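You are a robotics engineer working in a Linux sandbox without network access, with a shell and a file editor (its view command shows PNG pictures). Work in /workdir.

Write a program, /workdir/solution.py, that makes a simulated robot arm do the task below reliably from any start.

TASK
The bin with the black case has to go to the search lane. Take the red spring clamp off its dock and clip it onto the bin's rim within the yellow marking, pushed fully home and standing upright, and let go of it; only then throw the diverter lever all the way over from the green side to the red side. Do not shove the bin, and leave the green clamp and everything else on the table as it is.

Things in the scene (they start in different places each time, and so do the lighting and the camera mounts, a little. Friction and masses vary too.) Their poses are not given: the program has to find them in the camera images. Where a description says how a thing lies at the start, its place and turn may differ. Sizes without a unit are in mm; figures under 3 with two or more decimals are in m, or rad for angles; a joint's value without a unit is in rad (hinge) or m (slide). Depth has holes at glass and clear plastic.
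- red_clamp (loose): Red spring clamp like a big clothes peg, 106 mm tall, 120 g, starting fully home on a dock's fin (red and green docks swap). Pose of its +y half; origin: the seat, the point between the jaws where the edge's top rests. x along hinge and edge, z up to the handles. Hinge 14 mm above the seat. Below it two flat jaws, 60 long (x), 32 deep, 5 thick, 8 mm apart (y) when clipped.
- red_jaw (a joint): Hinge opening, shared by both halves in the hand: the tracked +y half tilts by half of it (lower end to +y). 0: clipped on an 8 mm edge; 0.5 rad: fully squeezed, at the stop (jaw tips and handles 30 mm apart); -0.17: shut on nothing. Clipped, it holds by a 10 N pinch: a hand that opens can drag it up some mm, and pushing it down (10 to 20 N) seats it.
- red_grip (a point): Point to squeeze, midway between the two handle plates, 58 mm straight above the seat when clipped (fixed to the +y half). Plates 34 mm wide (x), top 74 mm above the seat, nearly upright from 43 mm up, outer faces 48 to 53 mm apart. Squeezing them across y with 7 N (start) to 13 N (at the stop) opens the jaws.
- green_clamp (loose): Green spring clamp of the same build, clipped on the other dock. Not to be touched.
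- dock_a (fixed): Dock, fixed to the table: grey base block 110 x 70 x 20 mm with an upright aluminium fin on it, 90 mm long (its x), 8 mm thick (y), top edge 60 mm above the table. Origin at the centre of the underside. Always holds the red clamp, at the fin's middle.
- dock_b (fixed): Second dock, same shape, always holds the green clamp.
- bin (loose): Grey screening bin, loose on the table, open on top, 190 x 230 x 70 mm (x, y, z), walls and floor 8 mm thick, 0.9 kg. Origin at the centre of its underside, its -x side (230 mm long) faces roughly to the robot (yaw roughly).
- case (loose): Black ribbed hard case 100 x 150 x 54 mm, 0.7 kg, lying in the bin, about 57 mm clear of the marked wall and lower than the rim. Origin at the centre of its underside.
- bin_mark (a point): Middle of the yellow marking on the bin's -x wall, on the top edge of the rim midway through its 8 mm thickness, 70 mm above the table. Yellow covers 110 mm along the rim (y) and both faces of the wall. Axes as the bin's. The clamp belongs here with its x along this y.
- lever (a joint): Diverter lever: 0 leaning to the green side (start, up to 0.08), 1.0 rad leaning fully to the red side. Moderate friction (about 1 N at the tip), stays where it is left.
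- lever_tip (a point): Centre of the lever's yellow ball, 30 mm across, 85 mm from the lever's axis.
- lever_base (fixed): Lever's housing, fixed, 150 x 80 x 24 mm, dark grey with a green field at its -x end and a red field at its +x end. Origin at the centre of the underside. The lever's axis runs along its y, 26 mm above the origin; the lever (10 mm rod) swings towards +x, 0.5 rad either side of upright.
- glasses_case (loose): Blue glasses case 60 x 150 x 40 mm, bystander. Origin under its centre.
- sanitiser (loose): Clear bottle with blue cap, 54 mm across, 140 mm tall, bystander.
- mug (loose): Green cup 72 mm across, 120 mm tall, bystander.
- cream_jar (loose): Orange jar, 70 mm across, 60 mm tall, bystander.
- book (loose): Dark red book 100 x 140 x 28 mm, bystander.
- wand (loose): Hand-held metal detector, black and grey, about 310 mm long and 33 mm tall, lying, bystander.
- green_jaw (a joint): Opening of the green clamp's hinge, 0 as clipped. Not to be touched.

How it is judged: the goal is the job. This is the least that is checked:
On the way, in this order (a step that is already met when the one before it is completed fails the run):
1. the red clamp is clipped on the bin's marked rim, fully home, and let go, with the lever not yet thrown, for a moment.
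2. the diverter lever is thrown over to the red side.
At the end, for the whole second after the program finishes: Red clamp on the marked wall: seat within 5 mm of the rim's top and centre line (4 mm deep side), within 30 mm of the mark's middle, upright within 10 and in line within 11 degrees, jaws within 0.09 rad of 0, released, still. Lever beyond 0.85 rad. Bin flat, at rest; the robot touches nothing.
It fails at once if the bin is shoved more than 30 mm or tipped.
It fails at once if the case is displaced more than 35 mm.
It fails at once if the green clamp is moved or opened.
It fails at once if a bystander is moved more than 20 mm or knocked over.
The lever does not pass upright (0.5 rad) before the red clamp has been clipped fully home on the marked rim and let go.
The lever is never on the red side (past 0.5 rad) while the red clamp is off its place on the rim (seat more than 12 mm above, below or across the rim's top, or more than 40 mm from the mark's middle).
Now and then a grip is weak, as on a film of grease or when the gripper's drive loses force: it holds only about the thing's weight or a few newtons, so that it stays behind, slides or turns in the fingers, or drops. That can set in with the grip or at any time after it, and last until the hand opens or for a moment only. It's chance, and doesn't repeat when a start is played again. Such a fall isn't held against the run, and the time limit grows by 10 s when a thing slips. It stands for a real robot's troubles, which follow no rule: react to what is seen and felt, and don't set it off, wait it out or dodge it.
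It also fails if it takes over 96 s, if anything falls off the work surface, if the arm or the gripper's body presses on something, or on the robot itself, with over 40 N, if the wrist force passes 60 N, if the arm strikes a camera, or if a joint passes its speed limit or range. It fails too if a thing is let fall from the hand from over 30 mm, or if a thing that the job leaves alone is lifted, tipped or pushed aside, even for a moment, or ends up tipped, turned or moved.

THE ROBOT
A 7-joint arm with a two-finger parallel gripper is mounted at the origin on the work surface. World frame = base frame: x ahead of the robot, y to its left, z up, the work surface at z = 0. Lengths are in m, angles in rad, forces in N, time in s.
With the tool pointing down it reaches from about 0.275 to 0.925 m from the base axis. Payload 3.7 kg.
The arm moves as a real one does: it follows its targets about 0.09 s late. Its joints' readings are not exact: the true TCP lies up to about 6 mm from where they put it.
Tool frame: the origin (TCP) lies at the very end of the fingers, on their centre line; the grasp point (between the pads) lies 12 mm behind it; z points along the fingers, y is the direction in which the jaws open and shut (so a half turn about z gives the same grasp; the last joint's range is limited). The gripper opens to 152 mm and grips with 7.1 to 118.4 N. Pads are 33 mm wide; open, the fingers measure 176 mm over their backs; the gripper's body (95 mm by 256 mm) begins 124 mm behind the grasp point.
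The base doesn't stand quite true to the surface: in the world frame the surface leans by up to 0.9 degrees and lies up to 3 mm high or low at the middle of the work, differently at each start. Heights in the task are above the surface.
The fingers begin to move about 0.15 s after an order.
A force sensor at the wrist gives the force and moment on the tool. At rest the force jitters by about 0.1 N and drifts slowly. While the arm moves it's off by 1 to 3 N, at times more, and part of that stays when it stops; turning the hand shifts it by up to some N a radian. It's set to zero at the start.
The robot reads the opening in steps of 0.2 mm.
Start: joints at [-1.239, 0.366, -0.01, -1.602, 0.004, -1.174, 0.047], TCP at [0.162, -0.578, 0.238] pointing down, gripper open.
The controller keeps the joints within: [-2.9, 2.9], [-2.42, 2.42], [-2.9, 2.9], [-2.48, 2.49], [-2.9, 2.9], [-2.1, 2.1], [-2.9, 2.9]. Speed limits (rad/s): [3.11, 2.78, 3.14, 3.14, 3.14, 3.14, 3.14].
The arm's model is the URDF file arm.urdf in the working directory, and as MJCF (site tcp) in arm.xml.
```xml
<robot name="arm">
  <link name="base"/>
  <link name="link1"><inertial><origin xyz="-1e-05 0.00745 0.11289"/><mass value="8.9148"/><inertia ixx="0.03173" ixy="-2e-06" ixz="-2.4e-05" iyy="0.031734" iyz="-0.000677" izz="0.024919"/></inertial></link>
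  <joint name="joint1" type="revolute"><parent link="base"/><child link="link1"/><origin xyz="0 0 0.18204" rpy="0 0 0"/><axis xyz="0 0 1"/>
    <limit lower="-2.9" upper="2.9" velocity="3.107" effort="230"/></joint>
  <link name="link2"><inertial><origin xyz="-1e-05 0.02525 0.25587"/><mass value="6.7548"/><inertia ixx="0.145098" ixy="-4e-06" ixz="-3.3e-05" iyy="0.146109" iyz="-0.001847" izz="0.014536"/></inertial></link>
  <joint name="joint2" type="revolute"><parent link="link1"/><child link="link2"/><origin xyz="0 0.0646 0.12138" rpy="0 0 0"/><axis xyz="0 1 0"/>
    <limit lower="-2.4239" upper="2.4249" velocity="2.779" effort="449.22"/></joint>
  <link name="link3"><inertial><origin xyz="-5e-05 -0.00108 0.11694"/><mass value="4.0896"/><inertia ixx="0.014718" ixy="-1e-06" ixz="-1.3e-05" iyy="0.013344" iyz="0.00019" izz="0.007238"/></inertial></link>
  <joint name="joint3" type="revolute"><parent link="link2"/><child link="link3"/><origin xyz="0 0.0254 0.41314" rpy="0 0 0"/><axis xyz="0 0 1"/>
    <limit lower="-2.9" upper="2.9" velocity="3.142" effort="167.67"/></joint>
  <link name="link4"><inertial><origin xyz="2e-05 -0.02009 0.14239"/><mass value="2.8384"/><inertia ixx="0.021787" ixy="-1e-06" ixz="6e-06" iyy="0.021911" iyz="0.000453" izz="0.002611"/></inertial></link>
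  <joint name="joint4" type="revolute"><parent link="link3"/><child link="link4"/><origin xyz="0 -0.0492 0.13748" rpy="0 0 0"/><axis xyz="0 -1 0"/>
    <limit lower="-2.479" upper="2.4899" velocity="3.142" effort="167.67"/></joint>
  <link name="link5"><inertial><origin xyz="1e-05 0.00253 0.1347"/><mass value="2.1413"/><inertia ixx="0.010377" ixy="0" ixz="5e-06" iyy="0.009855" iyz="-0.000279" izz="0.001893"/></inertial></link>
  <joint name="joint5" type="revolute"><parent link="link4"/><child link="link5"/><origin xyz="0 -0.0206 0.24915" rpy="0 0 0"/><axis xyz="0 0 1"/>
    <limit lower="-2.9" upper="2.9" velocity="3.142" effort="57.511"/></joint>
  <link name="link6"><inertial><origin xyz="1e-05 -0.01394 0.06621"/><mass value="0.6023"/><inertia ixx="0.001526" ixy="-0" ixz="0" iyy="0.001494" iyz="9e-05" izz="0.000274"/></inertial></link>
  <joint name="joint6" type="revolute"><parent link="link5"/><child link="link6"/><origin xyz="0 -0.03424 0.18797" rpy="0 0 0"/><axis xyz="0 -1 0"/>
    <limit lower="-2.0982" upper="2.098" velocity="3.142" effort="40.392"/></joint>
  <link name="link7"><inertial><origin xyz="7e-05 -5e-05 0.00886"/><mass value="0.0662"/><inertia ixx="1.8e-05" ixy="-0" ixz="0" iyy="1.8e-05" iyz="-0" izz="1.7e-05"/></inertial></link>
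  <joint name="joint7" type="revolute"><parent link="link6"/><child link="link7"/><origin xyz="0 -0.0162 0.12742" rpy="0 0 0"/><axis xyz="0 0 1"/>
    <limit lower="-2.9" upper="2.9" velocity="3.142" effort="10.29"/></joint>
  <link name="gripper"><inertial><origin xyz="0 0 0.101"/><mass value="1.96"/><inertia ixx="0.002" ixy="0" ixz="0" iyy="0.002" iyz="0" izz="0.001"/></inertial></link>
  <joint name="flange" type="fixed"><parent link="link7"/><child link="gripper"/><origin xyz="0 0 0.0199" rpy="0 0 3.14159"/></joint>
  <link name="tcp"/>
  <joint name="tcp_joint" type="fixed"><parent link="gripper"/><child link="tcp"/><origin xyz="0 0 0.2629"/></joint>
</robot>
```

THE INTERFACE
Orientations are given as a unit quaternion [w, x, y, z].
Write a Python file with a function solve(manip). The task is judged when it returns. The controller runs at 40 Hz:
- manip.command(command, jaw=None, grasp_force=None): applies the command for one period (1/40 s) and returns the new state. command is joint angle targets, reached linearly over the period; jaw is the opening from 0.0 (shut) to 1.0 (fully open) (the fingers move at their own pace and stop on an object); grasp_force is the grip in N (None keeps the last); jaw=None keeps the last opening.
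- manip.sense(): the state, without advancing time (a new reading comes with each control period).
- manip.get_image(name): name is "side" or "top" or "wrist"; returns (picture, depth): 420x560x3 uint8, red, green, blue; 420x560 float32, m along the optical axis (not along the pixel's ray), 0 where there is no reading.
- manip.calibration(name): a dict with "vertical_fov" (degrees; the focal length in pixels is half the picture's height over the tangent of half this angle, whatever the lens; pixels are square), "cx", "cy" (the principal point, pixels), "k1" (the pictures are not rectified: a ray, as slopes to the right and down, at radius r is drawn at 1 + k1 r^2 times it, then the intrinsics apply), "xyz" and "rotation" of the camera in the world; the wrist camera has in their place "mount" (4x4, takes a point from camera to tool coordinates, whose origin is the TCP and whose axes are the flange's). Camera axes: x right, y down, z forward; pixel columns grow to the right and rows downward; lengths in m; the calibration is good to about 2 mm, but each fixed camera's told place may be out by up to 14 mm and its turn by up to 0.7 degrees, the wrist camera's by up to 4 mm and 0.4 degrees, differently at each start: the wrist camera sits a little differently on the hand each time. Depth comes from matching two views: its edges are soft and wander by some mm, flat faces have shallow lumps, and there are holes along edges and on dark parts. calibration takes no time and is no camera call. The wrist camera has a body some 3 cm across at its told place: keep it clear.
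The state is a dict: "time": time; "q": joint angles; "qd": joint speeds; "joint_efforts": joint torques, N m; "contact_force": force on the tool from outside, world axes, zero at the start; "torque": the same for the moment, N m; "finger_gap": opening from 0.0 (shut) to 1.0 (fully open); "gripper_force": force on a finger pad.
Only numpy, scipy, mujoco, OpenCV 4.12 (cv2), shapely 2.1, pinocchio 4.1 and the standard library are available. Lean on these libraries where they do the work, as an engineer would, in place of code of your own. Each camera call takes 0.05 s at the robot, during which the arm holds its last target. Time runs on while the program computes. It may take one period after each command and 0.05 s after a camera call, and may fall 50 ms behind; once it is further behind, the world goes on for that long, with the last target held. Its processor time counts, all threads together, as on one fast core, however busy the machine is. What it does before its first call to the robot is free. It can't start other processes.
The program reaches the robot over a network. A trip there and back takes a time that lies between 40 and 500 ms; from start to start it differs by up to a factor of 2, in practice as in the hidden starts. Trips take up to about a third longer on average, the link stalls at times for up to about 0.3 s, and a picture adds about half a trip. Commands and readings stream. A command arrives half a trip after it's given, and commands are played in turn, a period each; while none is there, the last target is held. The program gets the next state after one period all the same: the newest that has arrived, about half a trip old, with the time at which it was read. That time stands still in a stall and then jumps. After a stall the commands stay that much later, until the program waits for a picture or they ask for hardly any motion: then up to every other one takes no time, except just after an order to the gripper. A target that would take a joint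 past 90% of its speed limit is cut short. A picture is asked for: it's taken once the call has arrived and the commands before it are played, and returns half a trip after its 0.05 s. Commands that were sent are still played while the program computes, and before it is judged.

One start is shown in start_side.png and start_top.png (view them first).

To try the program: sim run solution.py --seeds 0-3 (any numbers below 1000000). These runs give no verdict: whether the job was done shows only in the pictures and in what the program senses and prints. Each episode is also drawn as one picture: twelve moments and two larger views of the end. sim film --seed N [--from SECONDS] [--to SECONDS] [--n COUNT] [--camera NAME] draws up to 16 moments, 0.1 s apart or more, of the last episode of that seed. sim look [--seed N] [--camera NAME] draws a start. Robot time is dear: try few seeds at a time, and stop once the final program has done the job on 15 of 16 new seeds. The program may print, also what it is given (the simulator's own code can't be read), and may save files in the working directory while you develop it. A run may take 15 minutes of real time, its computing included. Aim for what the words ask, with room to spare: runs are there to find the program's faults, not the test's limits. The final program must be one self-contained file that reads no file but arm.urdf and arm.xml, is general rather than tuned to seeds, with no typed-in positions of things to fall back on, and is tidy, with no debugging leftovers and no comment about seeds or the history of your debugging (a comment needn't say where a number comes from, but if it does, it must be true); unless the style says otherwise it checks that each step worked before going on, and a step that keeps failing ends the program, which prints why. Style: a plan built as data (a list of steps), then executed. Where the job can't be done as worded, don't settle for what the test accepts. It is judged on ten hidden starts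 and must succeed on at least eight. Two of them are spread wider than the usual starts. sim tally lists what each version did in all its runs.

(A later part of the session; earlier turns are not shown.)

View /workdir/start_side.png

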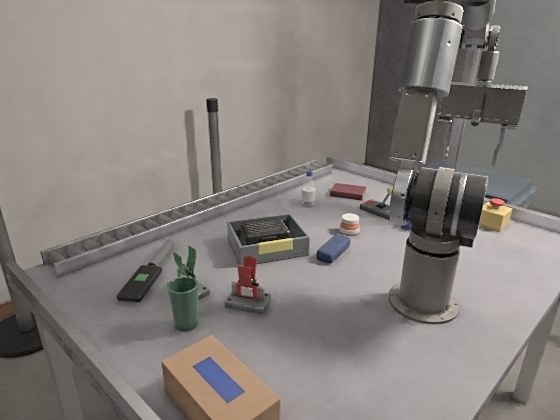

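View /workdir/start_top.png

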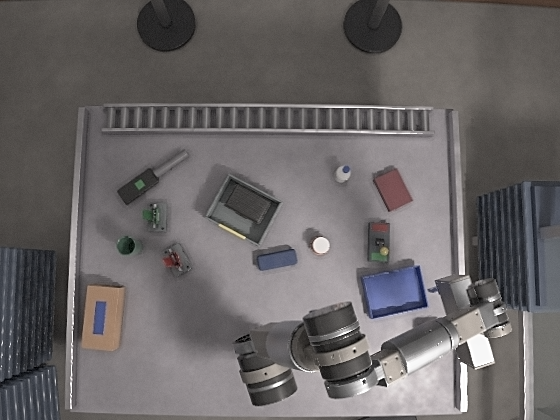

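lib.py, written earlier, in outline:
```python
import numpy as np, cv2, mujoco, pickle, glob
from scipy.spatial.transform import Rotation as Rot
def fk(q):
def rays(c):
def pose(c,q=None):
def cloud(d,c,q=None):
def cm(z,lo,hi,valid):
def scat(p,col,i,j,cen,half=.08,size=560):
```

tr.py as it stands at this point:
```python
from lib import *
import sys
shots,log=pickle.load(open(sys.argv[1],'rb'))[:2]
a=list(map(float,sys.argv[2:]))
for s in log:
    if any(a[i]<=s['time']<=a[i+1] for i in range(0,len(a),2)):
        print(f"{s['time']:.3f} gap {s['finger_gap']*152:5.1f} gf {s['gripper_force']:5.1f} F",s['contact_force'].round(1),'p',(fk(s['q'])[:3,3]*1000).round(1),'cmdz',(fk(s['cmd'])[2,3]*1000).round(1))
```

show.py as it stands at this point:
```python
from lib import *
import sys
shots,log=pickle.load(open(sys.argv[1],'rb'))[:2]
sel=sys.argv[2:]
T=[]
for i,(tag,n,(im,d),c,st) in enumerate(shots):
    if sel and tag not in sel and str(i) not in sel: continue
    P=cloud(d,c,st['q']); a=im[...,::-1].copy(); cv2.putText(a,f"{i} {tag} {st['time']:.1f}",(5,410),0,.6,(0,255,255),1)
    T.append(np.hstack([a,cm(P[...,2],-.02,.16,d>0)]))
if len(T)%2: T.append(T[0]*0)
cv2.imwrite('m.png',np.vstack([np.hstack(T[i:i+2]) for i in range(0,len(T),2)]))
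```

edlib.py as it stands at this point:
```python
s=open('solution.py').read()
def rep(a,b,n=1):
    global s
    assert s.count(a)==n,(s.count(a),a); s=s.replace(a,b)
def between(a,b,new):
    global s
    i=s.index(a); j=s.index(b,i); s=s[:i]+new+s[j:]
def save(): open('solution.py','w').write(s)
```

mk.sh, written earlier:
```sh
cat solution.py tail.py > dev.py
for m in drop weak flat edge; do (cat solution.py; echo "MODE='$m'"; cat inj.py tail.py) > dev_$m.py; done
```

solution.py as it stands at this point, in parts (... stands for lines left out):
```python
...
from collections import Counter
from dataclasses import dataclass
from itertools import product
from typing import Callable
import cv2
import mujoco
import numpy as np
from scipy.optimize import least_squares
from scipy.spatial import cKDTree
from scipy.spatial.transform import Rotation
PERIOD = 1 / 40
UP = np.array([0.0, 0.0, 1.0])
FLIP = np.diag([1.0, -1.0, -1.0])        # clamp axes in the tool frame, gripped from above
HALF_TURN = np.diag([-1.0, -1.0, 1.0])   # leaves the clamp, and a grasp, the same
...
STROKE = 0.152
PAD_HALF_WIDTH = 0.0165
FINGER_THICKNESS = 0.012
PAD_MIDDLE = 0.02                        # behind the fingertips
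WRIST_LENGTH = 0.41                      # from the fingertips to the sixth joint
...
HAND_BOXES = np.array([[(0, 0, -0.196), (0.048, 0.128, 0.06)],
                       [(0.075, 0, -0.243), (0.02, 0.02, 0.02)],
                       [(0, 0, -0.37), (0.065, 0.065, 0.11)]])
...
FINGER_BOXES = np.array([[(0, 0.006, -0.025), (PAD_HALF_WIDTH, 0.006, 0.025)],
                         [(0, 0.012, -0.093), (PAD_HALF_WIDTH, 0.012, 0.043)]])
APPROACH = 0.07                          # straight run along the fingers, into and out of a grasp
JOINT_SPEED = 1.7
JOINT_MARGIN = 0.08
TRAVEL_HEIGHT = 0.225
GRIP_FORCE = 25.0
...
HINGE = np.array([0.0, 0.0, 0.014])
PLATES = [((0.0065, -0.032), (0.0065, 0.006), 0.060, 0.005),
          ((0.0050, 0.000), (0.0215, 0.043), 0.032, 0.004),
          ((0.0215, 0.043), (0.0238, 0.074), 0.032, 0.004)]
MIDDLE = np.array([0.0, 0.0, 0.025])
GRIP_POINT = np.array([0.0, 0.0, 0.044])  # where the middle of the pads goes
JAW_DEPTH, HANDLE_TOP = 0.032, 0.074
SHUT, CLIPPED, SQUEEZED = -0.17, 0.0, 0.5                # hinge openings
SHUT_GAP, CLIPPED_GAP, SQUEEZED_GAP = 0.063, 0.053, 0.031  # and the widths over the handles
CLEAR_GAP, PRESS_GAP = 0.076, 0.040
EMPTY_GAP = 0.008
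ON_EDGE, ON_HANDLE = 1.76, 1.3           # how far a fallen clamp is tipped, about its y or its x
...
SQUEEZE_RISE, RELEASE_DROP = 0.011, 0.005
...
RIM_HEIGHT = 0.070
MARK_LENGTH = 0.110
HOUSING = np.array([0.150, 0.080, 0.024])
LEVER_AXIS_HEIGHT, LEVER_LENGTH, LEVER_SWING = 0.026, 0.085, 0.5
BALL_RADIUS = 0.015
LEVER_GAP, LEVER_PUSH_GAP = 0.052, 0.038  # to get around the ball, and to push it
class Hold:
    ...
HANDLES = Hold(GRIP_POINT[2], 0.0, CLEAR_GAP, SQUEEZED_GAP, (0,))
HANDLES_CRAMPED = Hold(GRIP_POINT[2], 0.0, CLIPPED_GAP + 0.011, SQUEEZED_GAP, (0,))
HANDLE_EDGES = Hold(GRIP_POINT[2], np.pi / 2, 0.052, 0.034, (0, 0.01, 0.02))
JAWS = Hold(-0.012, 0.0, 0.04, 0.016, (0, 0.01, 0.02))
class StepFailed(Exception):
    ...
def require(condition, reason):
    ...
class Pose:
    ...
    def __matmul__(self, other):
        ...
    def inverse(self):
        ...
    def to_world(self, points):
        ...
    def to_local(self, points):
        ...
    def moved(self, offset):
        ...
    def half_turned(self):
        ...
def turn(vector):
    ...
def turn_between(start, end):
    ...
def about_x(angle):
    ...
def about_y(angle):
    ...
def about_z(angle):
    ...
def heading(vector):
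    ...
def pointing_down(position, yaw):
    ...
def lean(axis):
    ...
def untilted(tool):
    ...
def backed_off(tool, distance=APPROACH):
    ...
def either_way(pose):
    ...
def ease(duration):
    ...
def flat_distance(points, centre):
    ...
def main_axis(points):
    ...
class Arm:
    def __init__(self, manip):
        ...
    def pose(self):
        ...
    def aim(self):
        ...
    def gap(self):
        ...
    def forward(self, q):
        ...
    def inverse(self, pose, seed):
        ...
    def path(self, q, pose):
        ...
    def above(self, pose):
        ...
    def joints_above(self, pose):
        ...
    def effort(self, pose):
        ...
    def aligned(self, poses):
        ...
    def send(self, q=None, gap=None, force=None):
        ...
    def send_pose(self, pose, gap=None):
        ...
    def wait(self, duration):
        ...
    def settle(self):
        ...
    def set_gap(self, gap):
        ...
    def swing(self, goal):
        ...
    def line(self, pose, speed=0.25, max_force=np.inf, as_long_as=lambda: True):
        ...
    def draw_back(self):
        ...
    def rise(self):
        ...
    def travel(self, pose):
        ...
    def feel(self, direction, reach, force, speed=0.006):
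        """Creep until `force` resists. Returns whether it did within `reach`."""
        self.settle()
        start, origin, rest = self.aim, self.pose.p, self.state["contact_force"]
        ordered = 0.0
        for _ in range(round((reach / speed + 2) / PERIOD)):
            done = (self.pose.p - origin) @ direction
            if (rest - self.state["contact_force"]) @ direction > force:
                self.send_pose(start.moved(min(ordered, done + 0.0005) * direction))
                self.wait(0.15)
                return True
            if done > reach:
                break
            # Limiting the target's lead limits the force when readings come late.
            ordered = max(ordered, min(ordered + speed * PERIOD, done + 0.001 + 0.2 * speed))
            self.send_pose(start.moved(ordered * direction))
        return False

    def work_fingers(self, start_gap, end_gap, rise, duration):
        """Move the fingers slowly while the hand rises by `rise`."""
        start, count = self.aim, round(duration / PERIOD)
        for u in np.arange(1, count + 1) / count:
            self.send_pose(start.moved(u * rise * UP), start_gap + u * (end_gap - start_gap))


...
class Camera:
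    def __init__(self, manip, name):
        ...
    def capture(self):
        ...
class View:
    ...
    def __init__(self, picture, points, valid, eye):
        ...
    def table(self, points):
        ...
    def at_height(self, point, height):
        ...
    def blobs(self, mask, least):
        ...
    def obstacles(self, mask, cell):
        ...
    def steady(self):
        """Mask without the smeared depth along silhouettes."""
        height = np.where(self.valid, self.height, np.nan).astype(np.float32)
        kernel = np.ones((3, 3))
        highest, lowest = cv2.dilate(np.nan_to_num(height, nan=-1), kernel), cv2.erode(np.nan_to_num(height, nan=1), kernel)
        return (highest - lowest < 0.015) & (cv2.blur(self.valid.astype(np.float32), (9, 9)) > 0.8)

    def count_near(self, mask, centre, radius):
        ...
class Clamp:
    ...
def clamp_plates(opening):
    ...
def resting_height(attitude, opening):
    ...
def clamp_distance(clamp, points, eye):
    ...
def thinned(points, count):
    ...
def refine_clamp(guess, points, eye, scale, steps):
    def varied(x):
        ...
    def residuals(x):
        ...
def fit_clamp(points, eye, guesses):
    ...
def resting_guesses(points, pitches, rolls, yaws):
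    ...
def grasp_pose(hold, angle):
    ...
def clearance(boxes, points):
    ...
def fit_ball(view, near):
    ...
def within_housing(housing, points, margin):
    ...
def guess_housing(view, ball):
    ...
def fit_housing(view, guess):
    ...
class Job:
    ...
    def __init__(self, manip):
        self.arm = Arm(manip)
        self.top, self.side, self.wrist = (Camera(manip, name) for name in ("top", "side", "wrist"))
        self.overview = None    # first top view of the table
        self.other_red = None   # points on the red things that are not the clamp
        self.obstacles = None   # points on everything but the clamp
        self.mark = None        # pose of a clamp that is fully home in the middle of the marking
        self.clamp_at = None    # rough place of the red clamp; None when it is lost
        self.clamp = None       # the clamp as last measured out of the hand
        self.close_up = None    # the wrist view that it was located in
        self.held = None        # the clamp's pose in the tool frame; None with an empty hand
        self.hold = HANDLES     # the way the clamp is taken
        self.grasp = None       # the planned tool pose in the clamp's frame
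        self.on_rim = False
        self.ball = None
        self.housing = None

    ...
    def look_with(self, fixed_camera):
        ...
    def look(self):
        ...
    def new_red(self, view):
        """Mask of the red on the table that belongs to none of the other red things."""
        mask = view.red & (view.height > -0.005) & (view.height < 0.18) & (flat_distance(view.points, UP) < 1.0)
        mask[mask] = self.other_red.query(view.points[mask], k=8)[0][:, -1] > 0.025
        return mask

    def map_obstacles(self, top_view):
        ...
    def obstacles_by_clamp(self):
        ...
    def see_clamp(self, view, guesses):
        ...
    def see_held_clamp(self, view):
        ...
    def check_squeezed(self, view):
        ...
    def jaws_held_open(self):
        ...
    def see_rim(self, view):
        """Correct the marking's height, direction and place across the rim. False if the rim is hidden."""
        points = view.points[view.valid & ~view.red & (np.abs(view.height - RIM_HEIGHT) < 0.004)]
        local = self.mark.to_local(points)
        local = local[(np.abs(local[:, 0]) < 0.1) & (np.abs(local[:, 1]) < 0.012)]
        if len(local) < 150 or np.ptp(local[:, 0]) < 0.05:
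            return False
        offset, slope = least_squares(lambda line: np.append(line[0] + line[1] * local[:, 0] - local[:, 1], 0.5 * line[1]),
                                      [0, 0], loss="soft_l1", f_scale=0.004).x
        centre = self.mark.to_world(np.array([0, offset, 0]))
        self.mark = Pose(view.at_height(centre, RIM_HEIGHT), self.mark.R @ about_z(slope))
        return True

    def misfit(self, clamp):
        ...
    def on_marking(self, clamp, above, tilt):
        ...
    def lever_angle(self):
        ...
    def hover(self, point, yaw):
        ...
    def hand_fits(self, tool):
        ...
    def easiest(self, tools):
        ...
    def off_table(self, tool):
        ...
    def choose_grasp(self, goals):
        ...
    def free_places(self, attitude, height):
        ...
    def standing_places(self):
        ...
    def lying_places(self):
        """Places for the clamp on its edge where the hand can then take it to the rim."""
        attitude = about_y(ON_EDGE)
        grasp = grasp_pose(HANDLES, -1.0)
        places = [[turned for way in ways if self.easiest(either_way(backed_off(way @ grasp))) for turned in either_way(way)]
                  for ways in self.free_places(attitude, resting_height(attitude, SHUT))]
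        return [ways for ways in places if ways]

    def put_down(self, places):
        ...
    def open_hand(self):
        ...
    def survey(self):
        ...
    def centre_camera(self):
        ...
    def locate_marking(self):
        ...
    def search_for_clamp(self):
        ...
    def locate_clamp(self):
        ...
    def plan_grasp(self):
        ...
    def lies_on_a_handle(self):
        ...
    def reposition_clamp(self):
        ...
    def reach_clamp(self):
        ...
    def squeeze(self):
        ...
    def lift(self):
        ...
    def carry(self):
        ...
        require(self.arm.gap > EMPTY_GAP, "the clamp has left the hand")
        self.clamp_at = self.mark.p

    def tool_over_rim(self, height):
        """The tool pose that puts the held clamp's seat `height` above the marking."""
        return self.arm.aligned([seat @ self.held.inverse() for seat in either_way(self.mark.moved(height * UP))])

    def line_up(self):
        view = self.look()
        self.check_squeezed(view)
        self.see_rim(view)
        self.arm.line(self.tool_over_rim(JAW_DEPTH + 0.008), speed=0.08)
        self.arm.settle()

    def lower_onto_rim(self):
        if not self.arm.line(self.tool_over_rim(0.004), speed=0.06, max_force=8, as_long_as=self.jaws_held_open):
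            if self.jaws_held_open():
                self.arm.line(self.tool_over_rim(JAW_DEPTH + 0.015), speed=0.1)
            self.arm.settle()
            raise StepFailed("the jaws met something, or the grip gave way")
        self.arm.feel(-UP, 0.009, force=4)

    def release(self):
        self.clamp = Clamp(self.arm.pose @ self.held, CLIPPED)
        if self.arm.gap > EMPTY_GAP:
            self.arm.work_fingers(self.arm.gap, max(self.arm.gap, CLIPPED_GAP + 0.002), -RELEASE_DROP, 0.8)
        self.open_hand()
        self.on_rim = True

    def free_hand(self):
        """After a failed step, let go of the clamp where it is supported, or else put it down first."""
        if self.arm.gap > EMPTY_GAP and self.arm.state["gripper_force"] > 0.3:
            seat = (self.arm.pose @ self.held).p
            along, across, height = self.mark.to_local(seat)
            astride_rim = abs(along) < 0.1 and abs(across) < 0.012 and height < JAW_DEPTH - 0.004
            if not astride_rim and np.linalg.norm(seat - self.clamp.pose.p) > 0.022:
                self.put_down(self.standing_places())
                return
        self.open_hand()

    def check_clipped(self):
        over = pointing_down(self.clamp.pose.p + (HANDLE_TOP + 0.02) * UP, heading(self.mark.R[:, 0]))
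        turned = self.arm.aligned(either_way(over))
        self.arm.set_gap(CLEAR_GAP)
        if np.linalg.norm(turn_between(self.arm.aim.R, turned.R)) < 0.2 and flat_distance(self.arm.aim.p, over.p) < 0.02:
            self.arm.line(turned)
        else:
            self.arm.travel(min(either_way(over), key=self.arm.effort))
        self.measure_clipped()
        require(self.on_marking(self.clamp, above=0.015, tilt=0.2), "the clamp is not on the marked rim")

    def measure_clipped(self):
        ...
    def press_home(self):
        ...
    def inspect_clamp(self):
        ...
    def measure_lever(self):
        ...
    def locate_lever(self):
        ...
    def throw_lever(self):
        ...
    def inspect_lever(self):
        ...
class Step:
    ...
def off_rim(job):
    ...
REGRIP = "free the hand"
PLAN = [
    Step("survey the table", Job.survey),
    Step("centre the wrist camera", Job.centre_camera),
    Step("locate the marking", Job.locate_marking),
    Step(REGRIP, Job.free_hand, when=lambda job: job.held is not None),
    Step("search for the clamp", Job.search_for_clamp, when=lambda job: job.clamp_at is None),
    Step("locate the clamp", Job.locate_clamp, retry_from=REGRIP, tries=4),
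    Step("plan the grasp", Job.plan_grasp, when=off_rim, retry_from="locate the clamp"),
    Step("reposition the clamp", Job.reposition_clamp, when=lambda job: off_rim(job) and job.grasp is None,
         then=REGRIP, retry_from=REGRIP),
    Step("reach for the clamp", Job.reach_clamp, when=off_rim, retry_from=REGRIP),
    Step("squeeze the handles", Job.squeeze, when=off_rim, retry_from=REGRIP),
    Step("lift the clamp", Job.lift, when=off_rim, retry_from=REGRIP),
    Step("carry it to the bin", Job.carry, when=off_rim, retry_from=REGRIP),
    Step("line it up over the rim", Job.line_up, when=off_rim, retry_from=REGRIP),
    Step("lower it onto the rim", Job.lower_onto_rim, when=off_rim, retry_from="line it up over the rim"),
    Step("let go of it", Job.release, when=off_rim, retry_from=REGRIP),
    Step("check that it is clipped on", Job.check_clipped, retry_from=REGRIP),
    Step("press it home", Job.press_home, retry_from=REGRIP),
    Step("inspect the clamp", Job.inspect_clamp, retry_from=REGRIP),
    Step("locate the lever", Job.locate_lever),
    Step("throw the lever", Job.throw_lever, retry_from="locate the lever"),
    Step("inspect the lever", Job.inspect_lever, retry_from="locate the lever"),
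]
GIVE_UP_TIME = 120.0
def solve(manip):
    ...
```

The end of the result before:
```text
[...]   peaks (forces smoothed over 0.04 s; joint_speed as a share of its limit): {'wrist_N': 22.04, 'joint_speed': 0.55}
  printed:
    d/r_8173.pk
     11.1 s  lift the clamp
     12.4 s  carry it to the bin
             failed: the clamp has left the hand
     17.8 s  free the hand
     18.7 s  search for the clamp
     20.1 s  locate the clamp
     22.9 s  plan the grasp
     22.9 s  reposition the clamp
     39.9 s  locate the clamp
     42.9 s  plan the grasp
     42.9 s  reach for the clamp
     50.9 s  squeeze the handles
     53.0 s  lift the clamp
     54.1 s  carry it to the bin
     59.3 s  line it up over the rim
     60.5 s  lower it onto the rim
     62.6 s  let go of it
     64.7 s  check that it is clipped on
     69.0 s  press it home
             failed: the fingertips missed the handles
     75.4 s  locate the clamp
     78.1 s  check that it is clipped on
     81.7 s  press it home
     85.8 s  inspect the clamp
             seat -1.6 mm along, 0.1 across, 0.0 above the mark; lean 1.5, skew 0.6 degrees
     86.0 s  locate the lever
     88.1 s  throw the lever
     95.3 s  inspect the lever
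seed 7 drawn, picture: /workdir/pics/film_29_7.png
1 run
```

```bash
cd /workdir; python - <<'E'
from lib import *
for f in ['d/r_3956.pk','d/r_8173.pk']:
  sh,log=pickle.load(open(f,'rb')); print([(i,round(s[4]['time'],1)) for i,s in enumerate(sh)])
E
python tr.py d/r_3956.pk 16.5 21.2 | awk 'NR%6==0'; echo;python tr.py d/r_8173.pk 68.5 75 | awk 'NR%6==0'; python show.py d/r_3956.pk 7 8 9 10; cp m.png m1.png; python show.py d/r_8173.pk 15 16 17 18;python -c "
import cv2,numpy as np; cv2.imwrite('m.png',np.vstack([cv2.imread('m1.png'),cv2.imread('m.png')]))"
```

View /workdir/m.png

```text
[(0, 0.2), (1, 0.4), (2, 0.9), (3, 3.2), (4, 5.4), (5, 7.4), (6, 11.9), (7, 14.4), (8, 24.1), (9, 26.4), (10, 28.4), (11, 30.1)]
[(0, 0.2), (1, 0.3), (2, 0.9), (3, 3.2), (4, 5.6), (5, 7.8), (6, 12.4), (7, 20.2), (8, 20.4), (9, 22.9), (10, 26.3), (11, 36.0), (12, 42.9), (13, 47.1), (14, 54.0), (15, 59.5), (16, 68.9), (17, 78.1), (18, 81.6), (19, 86.0), (20, 88.0)]
16.642 gap  31.7 gf  26.1 F [ 6.6  5.3 46.2] p [511.6  25.2 148.7] cmdz 148.2
16.800 gap  31.7 gf  26.1 F [ 6.8  5.3 46.4] p [511.6  25.2 148.7] cmdz 148.2
16.950 gap  31.7 gf  26.1 F [ 6.9  5.2 46.4] p [511.6  25.2 148.7] cmdz 148.2
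17.075 gap  31.7 gf  26.1 F [ 6.7  5.2 46.3] p [511.6  25.2 148.7] cmdz 147.9
17.233 gap  31.7 gf  26.1 F [ 6.9  5.  46.2] p [511.6  25.2 148.7] cmdz 145.4
17.400 gap  31.5 gf  25.8 F [ 2.7  7.1 41.2] p [512.4  25.4 148.6] cmdz 139.4
17.542 gap  31.9 gf  25.4 F [ 2.5  7.9 48.6] p [515.6  26.1 146.5] cmdz 130.9
17.692 gap  32.5 gf  25.0 F [ 5.2  2.  46.6] p [517.2  26.1 138.9] cmdz 122.2
17.842 gap  33.5 gf  24.3 F [ 4.   0.1 43.4] p [517.2  26.1 129.8] cmdz 115.7
17.975 gap  33.3 gf  24.8 F [ 6.4  0.9 46.9] p [517.   26.1 122.9] cmdz 112.6
18.142 gap  32.9 gf  24.9 F [ 6.   0.9 45.7] p [516.9  26.1 117.9] cmdz 112.2
18.292 gap  32.7 gf  24.9 F [ 5.5  2.1 47.2] p [517.   26.1 117. ] cmdz 112.2
18.425 gap  32.7 gf  24.9 F [ 5.3  2.  47.6] p [517.   26.1 117. ] cmdz 112.2
18.592 gap  32.7 gf  24.9 F [ 5.5  2.4 47.5] p [517.   26.1 117. ] cmdz 112.2
18.750 gap  32.7 gf  24.9 F [ 5.2  2.2 47.5] p [517.   26.1 117. ] cmdz 112.2
18.900 gap  32.7 gf  24.9 F [ 5.4  2.  47.4] p [517.   26.1 117. ] cmdz 112.2
19.042 gap  32.7 gf  24.9 F [ 5.6  2.3 47.2] p [517.   26.1 117. ] cmdz 112.2
19.175 gap  32.7 gf  24.9 F [ 5.4  2.1 47.6] p [517.   26.1 117. ] cmdz 112.2
19.333 gap  32.7 gf  24.9 F [ 5.5  2.2 47.4] p [517.   26.1 117. ] cmdz 112.2
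19.492 gap  32.7 gf  24.9 F [ 5.5  1.9 47.5] p [517.  26. 117.] cmdz 111.4
19.633 gap  32.7 gf  24.9 F [ 4.4  2.7 47.8] p [517.2  26.1 117. ] cmdz 110.5
19.792 gap  32.5 gf  25.0 F [ 5.7  2.1 48.5] p [517.4  26.1 116.3] cmdz 109.6
19.925 gap  32.5 gf  24.9 F [ 5.4  2.3 47.9] p [517.3  26.1 115.1] cmdz 108.7
20.092 gap  32.5 gf  24.9 F [ 5.6  2.7 48.1] p [517.4  26.1 114.1] cmdz 107.8
20.242 gap  32.5 gf  24.9 F [ 6.8  2.2 49.1] p [517.4  26.1 113.2] cmdz 106.9
20.392 gap  32.3 gf  25.0 F [ 6.2  2.5 49.5] p [517.4  26.1 112.3] cmdz 106.0
20.542 gap  32.3 gf  25.2 F [ 6.5  2.3 47.8] p [517.4  26.1 111.4] cmdz 105.1
20.692 gap  32.3 gf  25.0 F [ 6.   2.2 48.4] p [517.3  26.1 110.4] cmdz 104.2
20.850 gap  32.5 gf  24.7 F [ 5.6  0.4 47. ] p [516.9  26.  109.3] cmdz 103.3
20.992 gap  32.5 gf  24.8 F [ 6.4  0.9 46.3] p [516.9  26.  108.5] cmdz 102.4
21.142 gap  32.9 gf  24.6 F [ 5.1  0.  45.3] p [516.8  26.  107.5] cmdz 101.5

68.625 gap  76.0 gf   0.0 F [ 0.5 -0.7 -0.2] p [577.1 -39.5 172.8] cmdz 172.6
68.950 gap  76.0 gf   0.0 F [-0.  -0.5  0.1] p [577.  -38.1 172.6] cmdz 172.6
69.192 gap  76.0 gf   0.0 F [ 0.4 -0.7 -0.1] p [577.  -38.  172.6] cmdz 172.6
69.333 gap  65.3 gf   0.0 F [ 0.1 -0.7 -0. ] p [577.  -38.  172.6] cmdz 172.6
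69.467 gap  42.8 gf   0.0 F [ 0.2 -0.5 -0.2] p [577.  -38.  172.6] cmdz 172.6
69.642 gap  40.1 gf   0.0 F [ 0.4 -0.7 -0.2] p [577.  -38.1 172.6] cmdz 170.5
69.783 gap  40.1 gf   0.0 F [-0.1 -0.2  1.4] p [577.3 -38.1 171.4] cmdz 160.3
69.933 gap  40.1 gf   0.0 F [ 0.3  0.7 -0.7] p [576.3 -38.1 161.5] cmdz 158.3
70.092 gap  40.1 gf   0.0 F [ 0.2 -0.6 -0. ] p [575.4 -38.1 157. ] cmdz 158.3
70.233 gap  40.1 gf   0.0 F [-0.1 -1.1 -0.6] p [575.3 -39.1 157. ] cmdz 157.7
70.383 gap  40.1 gf   0.0 F [ 0.3 -0.4 -0.1] p [575.5 -40.6 157. ] cmdz 156.8
70.542 gap  40.1 gf   0.0 F [ 0.2 -0.3 -0.3] p [576.5 -41.5 157. ] cmdz 156.1
70.692 gap  40.1 gf   0.0 F [-0.2 -0.3 -0.2] p [576.4 -41.2 156.5] cmdz 155.9
70.833 gap  40.1 gf   0.0 F [ 0.2 -0.2 -0.1] p [576.  -41.  156.2] cmdz 155.4
70.992 gap  40.1 gf   0.0 F [0.1 0.2 0. ] p [576.3 -41.1 156. ] cmdz 155.1
71.142 gap  40.1 gf   0.0 F [ 0.3  0.2 -0.1] p [576.3 -41.1 155.9] cmdz 155.1
71.292 gap  40.1 gf   0.0 F [0.5 0.1 0.1] p [576.2 -41.1 155.6] cmdz 154.9
71.425 gap  40.1 gf   0.0 F [ 0.1  0.1 -0.1] p [576.  -41.  154.8] cmdz 154.1
71.592 gap  40.1 gf   0.0 F [-0.2  0.1  0.3] p [576.5 -41.1 154.1] cmdz 153.5
71.742 gap  40.1 gf   0.0 F [-0.1 -0.6  0.3] p [575.8 -41.1 153.2] cmdz 152.6
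71.892 gap  40.1 gf   0.0 F [ 0.4 -0.7 -0.1] p [575.9 -41.1 152.5] cmdz 151.8
72.042 gap  40.1 gf   0.0 F [ 0.1 -0.2  0.3] p [576.  -41.1 151.8] cmdz 151.0
72.192 gap  40.1 gf   0.1 F [ 0.1 -0.9  0. ] p [576.  -41.1 151. ] cmdz 150.2
72.333 gap  40.1 gf   1.9 F [-0.4 -0.8  3.6] p [576.1 -41.1 150.5] cmdz 149.7
72.483 gap  40.1 gf   4.5 F [-1.7  0.7  8.9] p [576.3 -41.1 150.3] cmdz 149.4
72.625 gap  40.1 gf   5.6 F [-2.2  1.3 11.5] p [576.4 -41.1 150.2] cmdz 149.3
72.792 gap  40.1 gf   5.9 F [-2.6  1.4 11.7] p [576.4 -41.1 150.2] cmdz 149.3
72.942 gap  40.1 gf   5.9 F [-2.4  1.2 12. ] p [576.4 -41.  150.2] cmdz 149.3
73.092 gap  40.1 gf   5.9 F [-2.5  1.5 12. ] p [576.4 -41.1 150.2] cmdz 149.3
73.242 gap  40.1 gf   5.9 F [-2.5  1.6 12. ] p [576.4 -41.1 150.2] cmdz 149.3
73.392 gap  40.1 gf   5.9 F [-2.7  1.4 11.8] p [576.4 -41.  150.2] cmdz 149.3
73.542 gap  40.1 gf   5.9 F [-2.5  1.5 11.9] p [576.4 -41.  150.2] cmdz 149.3
73.692 gap  40.1 gf   5.9 F [-2.5  1.5 11.8] p [576.4 -41.  150.2] cmdz 149.3
73.842 gap  40.1 gf   5.9 F [-2.4  1.5 12. ] p [576.4 -41.1 150.2] cmdz 149.3
73.975 gap  40.1 gf   5.9 F [-2.6  1.6 11.8] p [576.4 -41.  150.2] cmdz 149.3
74.133 gap  40.1 gf   5.9 F [-2.5  1.6 11.8] p [576.4 -41.  150.2] cmdz 149.3
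74.283 gap  40.1 gf   5.9 F [-2.5  1.5 11.9] p [576.4 -41.  150.2] cmdz 149.3
74.442 gap  40.1 gf   5.9 F [-2.2  1.4 11.9] p [576.4 -41.1 150.2] cmdz 149.3
74.583 gap  40.1 gf   5.9 F [-2.6  1.5 11.9] p [576.4 -41.  150.2] cmdz 150.4
74.742 gap  40.1 gf   5.9 F [-2.5  1.4 12. ] p [576.4 -41.  150.2] cmdz 162.8
74.883 gap  40.1 gf   0.0 F [ 0.4 -0.5 -1. ] p [572.2 -41.  152. ] cmdz 171.2
```

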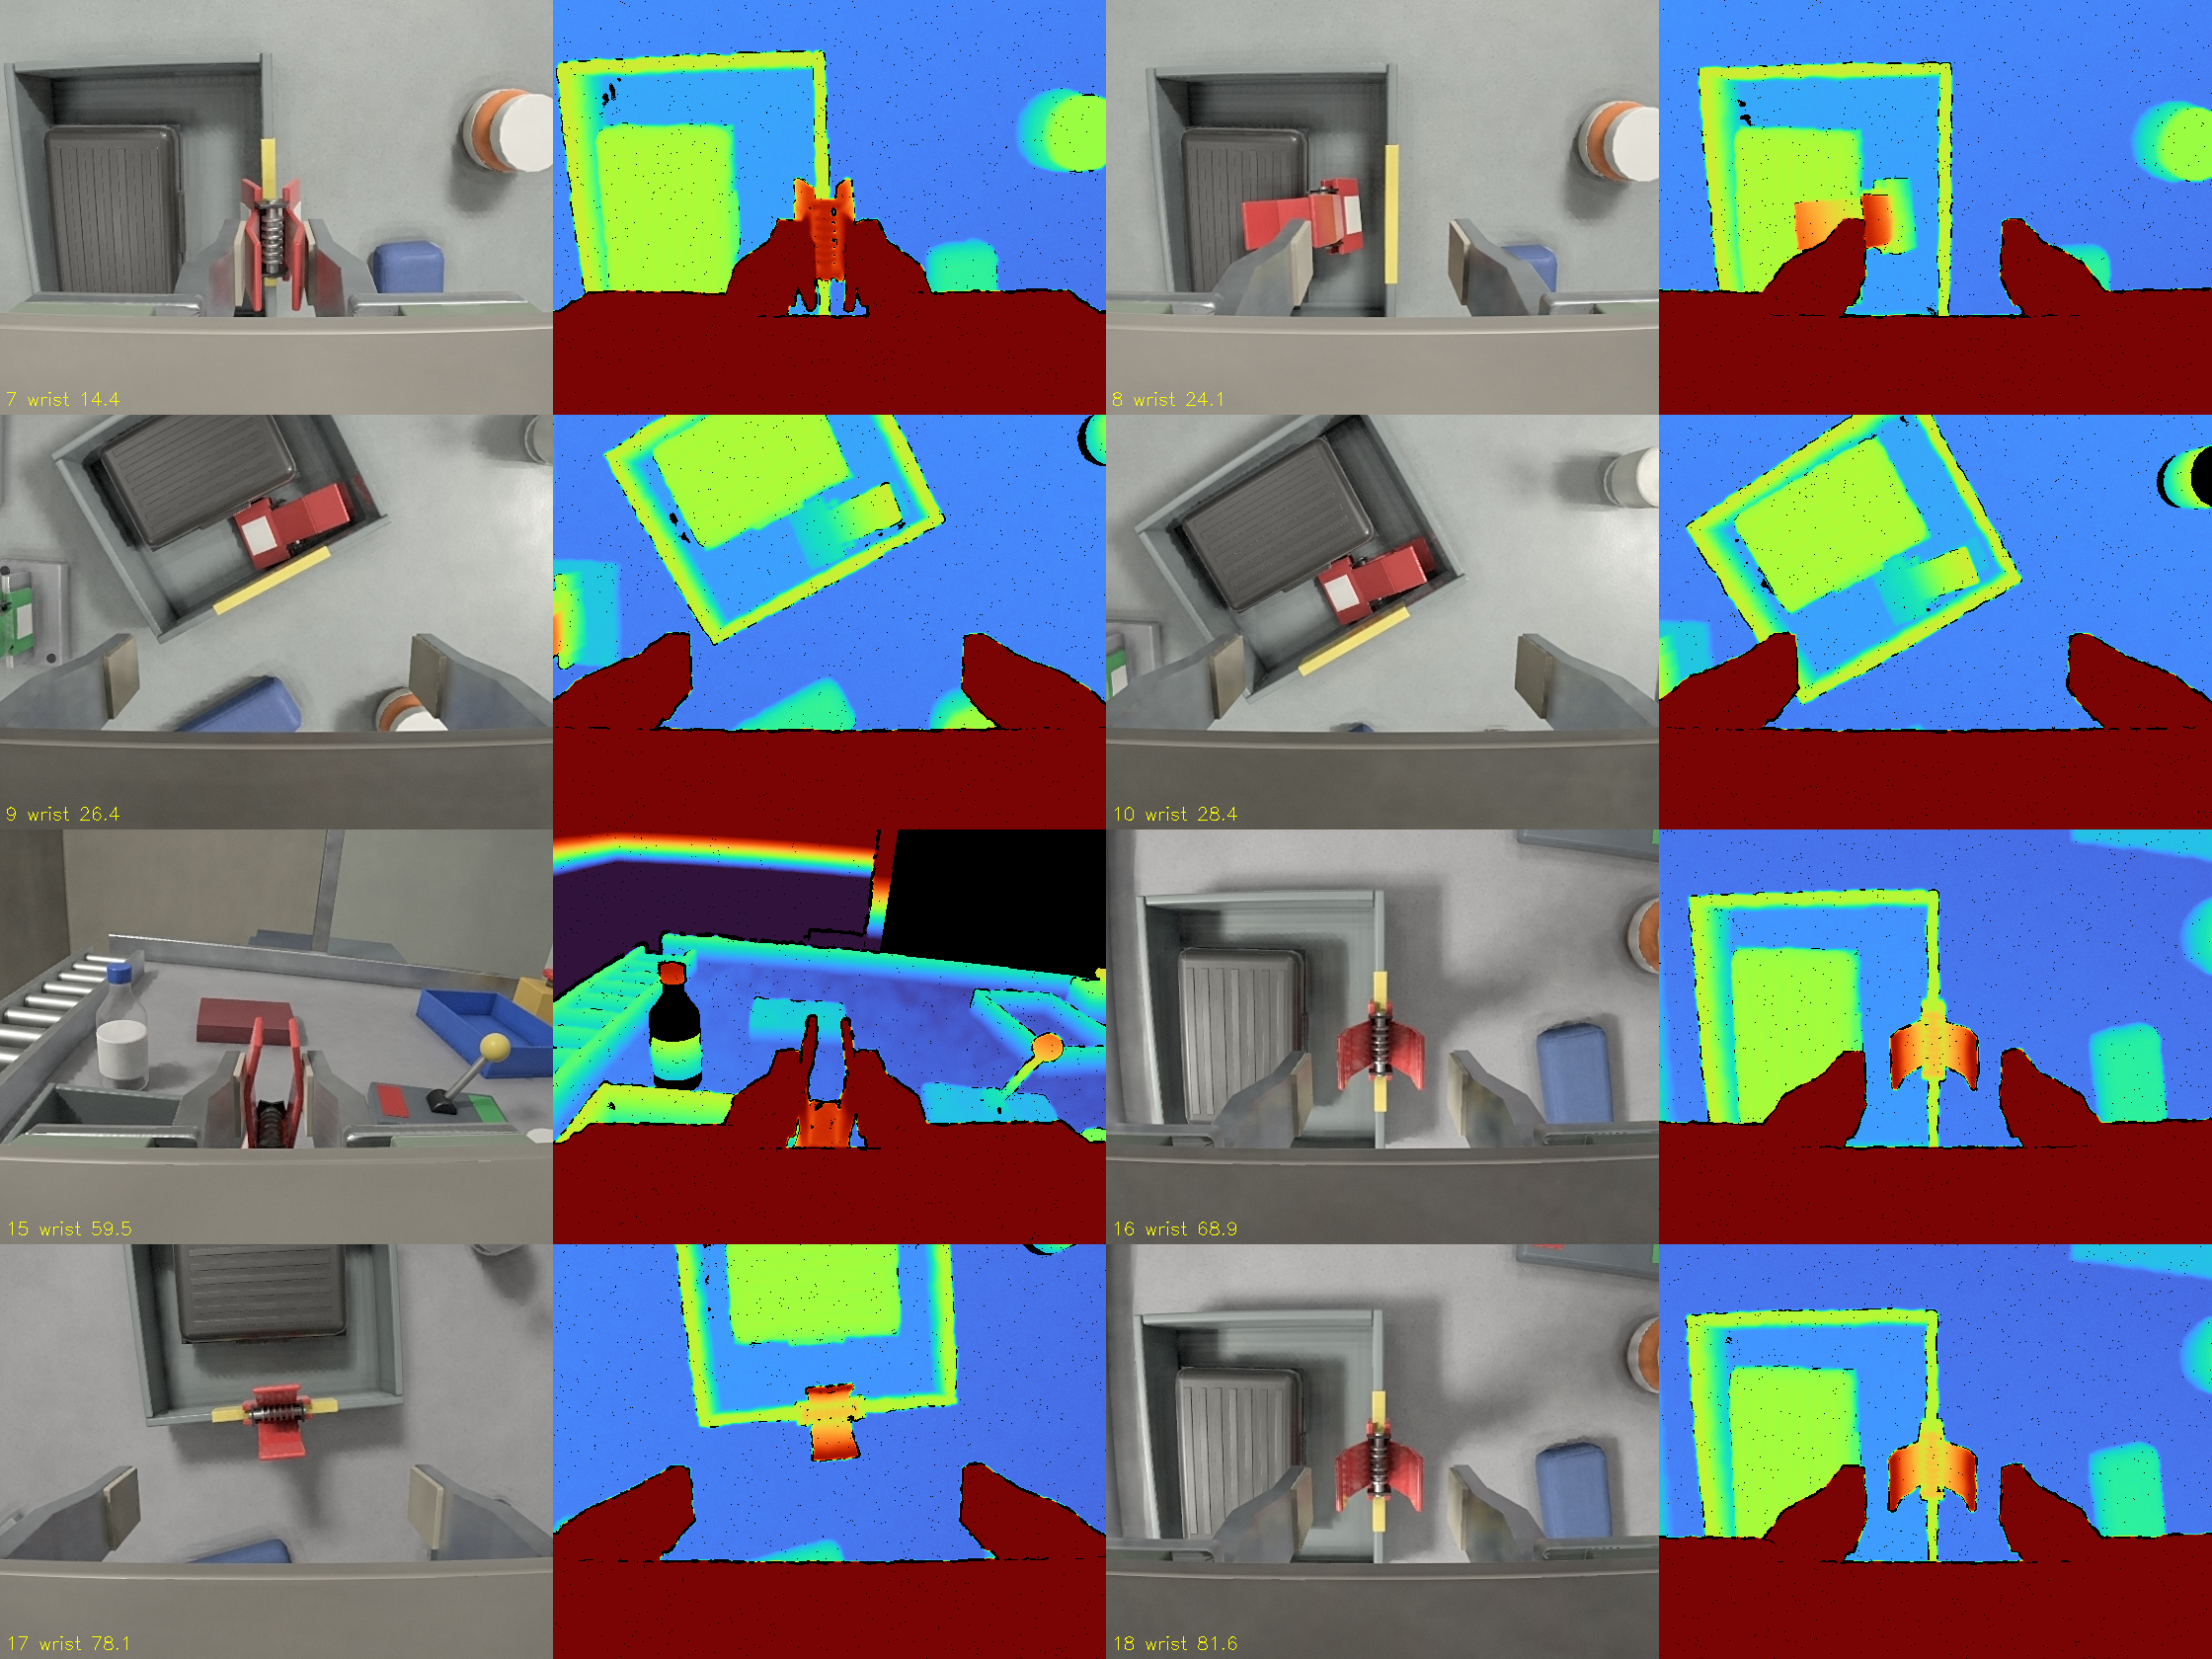

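```bash
cd /workdir; cat > ed.py <<'E'
from edlib import *
between("        ordered = 0.0\n","    def work_fingers",'''        ordered, read_at = 0.0, None
        for _ in range(round((reach / speed + 3) / PERIOD)):
            done = (self.pose.p - origin) @ direction
            if (rest - self.state["contact_force"]) @ direction > force:
                self.send_pose(start.moved(min(ordered, done + 0.0005) * direction))
                self.wait(0.15)
                return True
            if done > reach:
                break
            # The arm is stiff: hold back once it lags its target, and wait while readings are late.
            if ordered - done < 0.001 + 0.2 * speed:
                ordered += speed * PERIOD
            elif self.state["time"] != read_at:
                ordered += 0.0015 * PERIOD
            read_at = self.state["time"]
            self.send_pose(start.moved(ordered * direction))
        return False

''')
between("    def line_up(self)","    def free_hand",'''    def line_up(self):
        self.free_force = self.arm.state["contact_force"]
        view = self.look()
        self.check_squeezed(view)
        self.see_rim(view)
        self.arm.line(self.tool_over_rim(JAW_DEPTH + 0.008), speed=0.08, max_force=8)
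        self.arm.settle()

    def lower_onto_rim(self):
        """Slide the open jaws over the rim until the seat touches; back off if they do not get there."""
        free = np.linalg.norm(self.arm.state["contact_force"] - self.free_force) < 8
        if free and self.arm.line(self.tool_over_rim(0.004), speed=0.06, max_force=8, as_long_as=self.jaws_held_open):
            self.arm.feel(-UP, 0.009, force=4)
        self.arm.settle()
        self.see_held_clamp(self.look())
        clamp = Clamp(self.arm.pose @ self.held, CLIPPED)
        _, across, above, leaning, _ = self.misfit(clamp)
        if abs(across) < 0.009 and above < 0.012 and leaning < 0.2:
            self.clamp = clamp
            return
        if self.jaws_held_open():
            self.arm.line(self.arm.aim.moved(max(0, JAW_DEPTH + 0.015 - above) * UP), speed=0.1)
            self.arm.settle()
        raise StepFailed("the jaws did not get over the rim")

    def release(self):
        self.arm.work_fingers(self.arm.gap, max(self.arm.gap, CLIPPED_GAP + 0.002), -RELEASE_DROP, 0.8)
        self.open_hand()
        self.on_rim = True

''')
rep("        self.on_rim = False\n","        self.free_force = None  # wrist force with the clamp hanging free above the rim\n        self.on_rim = False\n")
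rep('''        height = np.where(self.valid, self.height, np.nan).astype(np.float32)
        kernel = np.ones((3, 3))
        highest, lowest = cv2.dilate(np.nan_to_num(height, nan=-1), kernel), cv2.erode(np.nan_to_num(height, nan=1), kernel)
''','''        highest = cv2.dilate(np.where(self.valid, self.height, -1), np.ones((3, 3)))
        lowest = cv2.erode(np.where(self.valid, self.height, 1), np.ones((3, 3)))
''')
rep('''        offset, slope = least_squares(lambda line: np.append(line[0] + line[1] * local[:, 0] - local[:, 1], 0.5 * line[1]),
                                      [0, 0], loss="soft_l1", f_scale=0.004).x
''','''        along, across, _ = local.T
        offset, slope = least_squares(lambda line: np.append(line[0] + line[1] * along - across, 0.5 * line[1]),
                                      [0, 0], loss="soft_l1", f_scale=0.004).x
''')
rep('''        places = [[turned for way in ways if self.easiest(either_way(backed_off(way @ grasp))) for turned in either_way(way)]
''','''        places = [[turned for way in ways if self.easiest(either_way(backed_off(way @ grasp)))
                   for turned in either_way(way)]
''')
rep('''        if np.linalg.norm(turn_between(self.arm.aim.R, turned.R)) < 0.2 and flat_distance(self.arm.aim.p, over.p) < 0.02:
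''','''        hand = self.arm.aim
        if np.linalg.norm(turn_between(hand.R, turned.R)) < 0.2 and flat_distance(hand.p, over.p) < 0.02:
''')
rep("(flat_distance(view.points, UP) < 1.0)","(flat_distance(view.points, np.zeros(2)) < 1.0)")
save()
E
python ed.py; sh mk.sh; f(){ grep -E '^seed.*(ran|stopped)|peaks|failed|seat|lever at|Done|Stopped|INJ|d/r_|Error|Trace'; }; sim run dev_rim.py --seeds 12 | f; sim run dev.py --seeds 100-107 | f
```

```text
seed 12: ran (44.31 s, 0.97 s of it while the program computed)
  peaks (forces smoothed over 0.04 s; joint_speed as a share of its limit): {'wrist_N': 44.68, 'joint_speed': 0.55}
    d/r_3956.pk
    INJECTED 0.03154139559286464
             failed: the jaws did not get over the rim
             seat 0.6 mm along, 0.3 across, -0.6 above the mark; lean 0.4, skew 0.5 degrees
             lever at 0.98 rad
    Done: the clamp is home on the marked rim and the lever is on the red side.
seed 100: ran (38.13 s, 0.64 s of it while the program computed)
  peaks (forces smoothed over 0.04 s; joint_speed as a share of its limit): {'wrist_N': 17.2, 'joint_speed': 0.56}
    d/r_50182.pk
             seat 0.6 mm along, 0.1 across, -0.1 above the mark; lean 0.7, skew 0.3 degrees
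             lever at 1.01 rad
    Done: the clamp is home on the marked rim and the lever is on the red side.
seed 101: ran (37.6 s, 0.64 s of it while the program computed)
  peaks (forces smoothed over 0.04 s; joint_speed as a share of its limit): {'wrist_N': 19.63, 'joint_speed': 0.55}
    d/r_77938.pk
             seat 0.7 mm along, 0.0 across, -1.1 above the mark; lean 0.6, skew 0.1 degrees
             lever at 0.99 rad
    Done: the clamp is home on the marked rim and the lever is on the red side.
seed 102: ran (40.48 s, 0.73 s of it while the program computed)
  peaks (forces smoothed over 0.04 s; joint_speed as a share of its limit): {'wrist_N': 18.91, 'joint_speed': 0.56}
    d/r_43853.pk
             seat 0.7 mm along, -0.1 across, -0.3 above the mark; lean 0.6, skew 0.5 degrees
             lever at 1.01 rad
    Done: the clamp is home on the marked rim and the lever is on the red side.
seed 103: ran (38.26 s, 0.64 s of it while the program computed)
  peaks (forces smoothed over 0.04 s; joint_speed as a share of its limit): {'wrist_N': 30.47, 'joint_speed': 0.55}
    d/r_85641.pk
             seat -1.6 mm along, -0.4 across, -0.3 above the mark; lean 1.0, skew 0.0 degrees
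             lever at 1.00 rad
    Done: the clamp is home on the marked rim and the lever is on the red side.
seed 104: ran (38.63 s, 0.6 s of it while the program computed)
  peaks (forces smoothed over 0.04 s; joint_speed as a share of its limit): {'wrist_N': 19.9, 'joint_speed': 0.56}
    d/r_66082.pk
             seat 0.7 mm along, -0.4 across, -0.3 above the mark; lean 0.7, skew 0.2 degrees
             lever at 1.01 rad
    Done: the clamp is home on the marked rim and the lever is on the red side.
seed 105: ran (39.31 s, 0.63 s of it while the program computed)
  peaks (forces smoothed over 0.04 s; joint_speed as a share of its limit): {'wrist_N': 19.81, 'joint_speed': 0.55}
    d/r_46030.pk
             seat -0.9 mm along, 0.2 across, 0.3 above the mark; lean 0.6, skew 0.4 degrees
             lever at 1.02 rad
    Done: the clamp is home on the marked rim and the lever is on the red side.
seed 106: ran (38.1 s, 0.6 s of it while the program computed)
  peaks (forces smoothed over 0.04 s; joint_speed as a share of its limit): {'wrist_N': 20.02, 'joint_speed': 0.55}
    d/r_14070.pk
             seat -0.7 mm along, -0.3 across, 0.0 above the mark; lean 0.9, skew 0.6 degrees
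             lever at 0.99 rad
    Done: the clamp is home on the marked rim and the lever is on the red side.
seed 107: ran (39.59 s, 0.63 s of it while the program computed)
  peaks (forces smoothed over 0.04 s; joint_speed as a share of its limit): {'wrist_N': 21.7, 'joint_speed': 0.56}
    d/r_21348.pk
             seat -0.9 mm along, 0.0 across, 0.7 above the mark; lean 0.6, skew 0.1 degrees
             lever at 1.01 rad
    Done: the clamp is home on the marked rim and the lever is on the red side.
```

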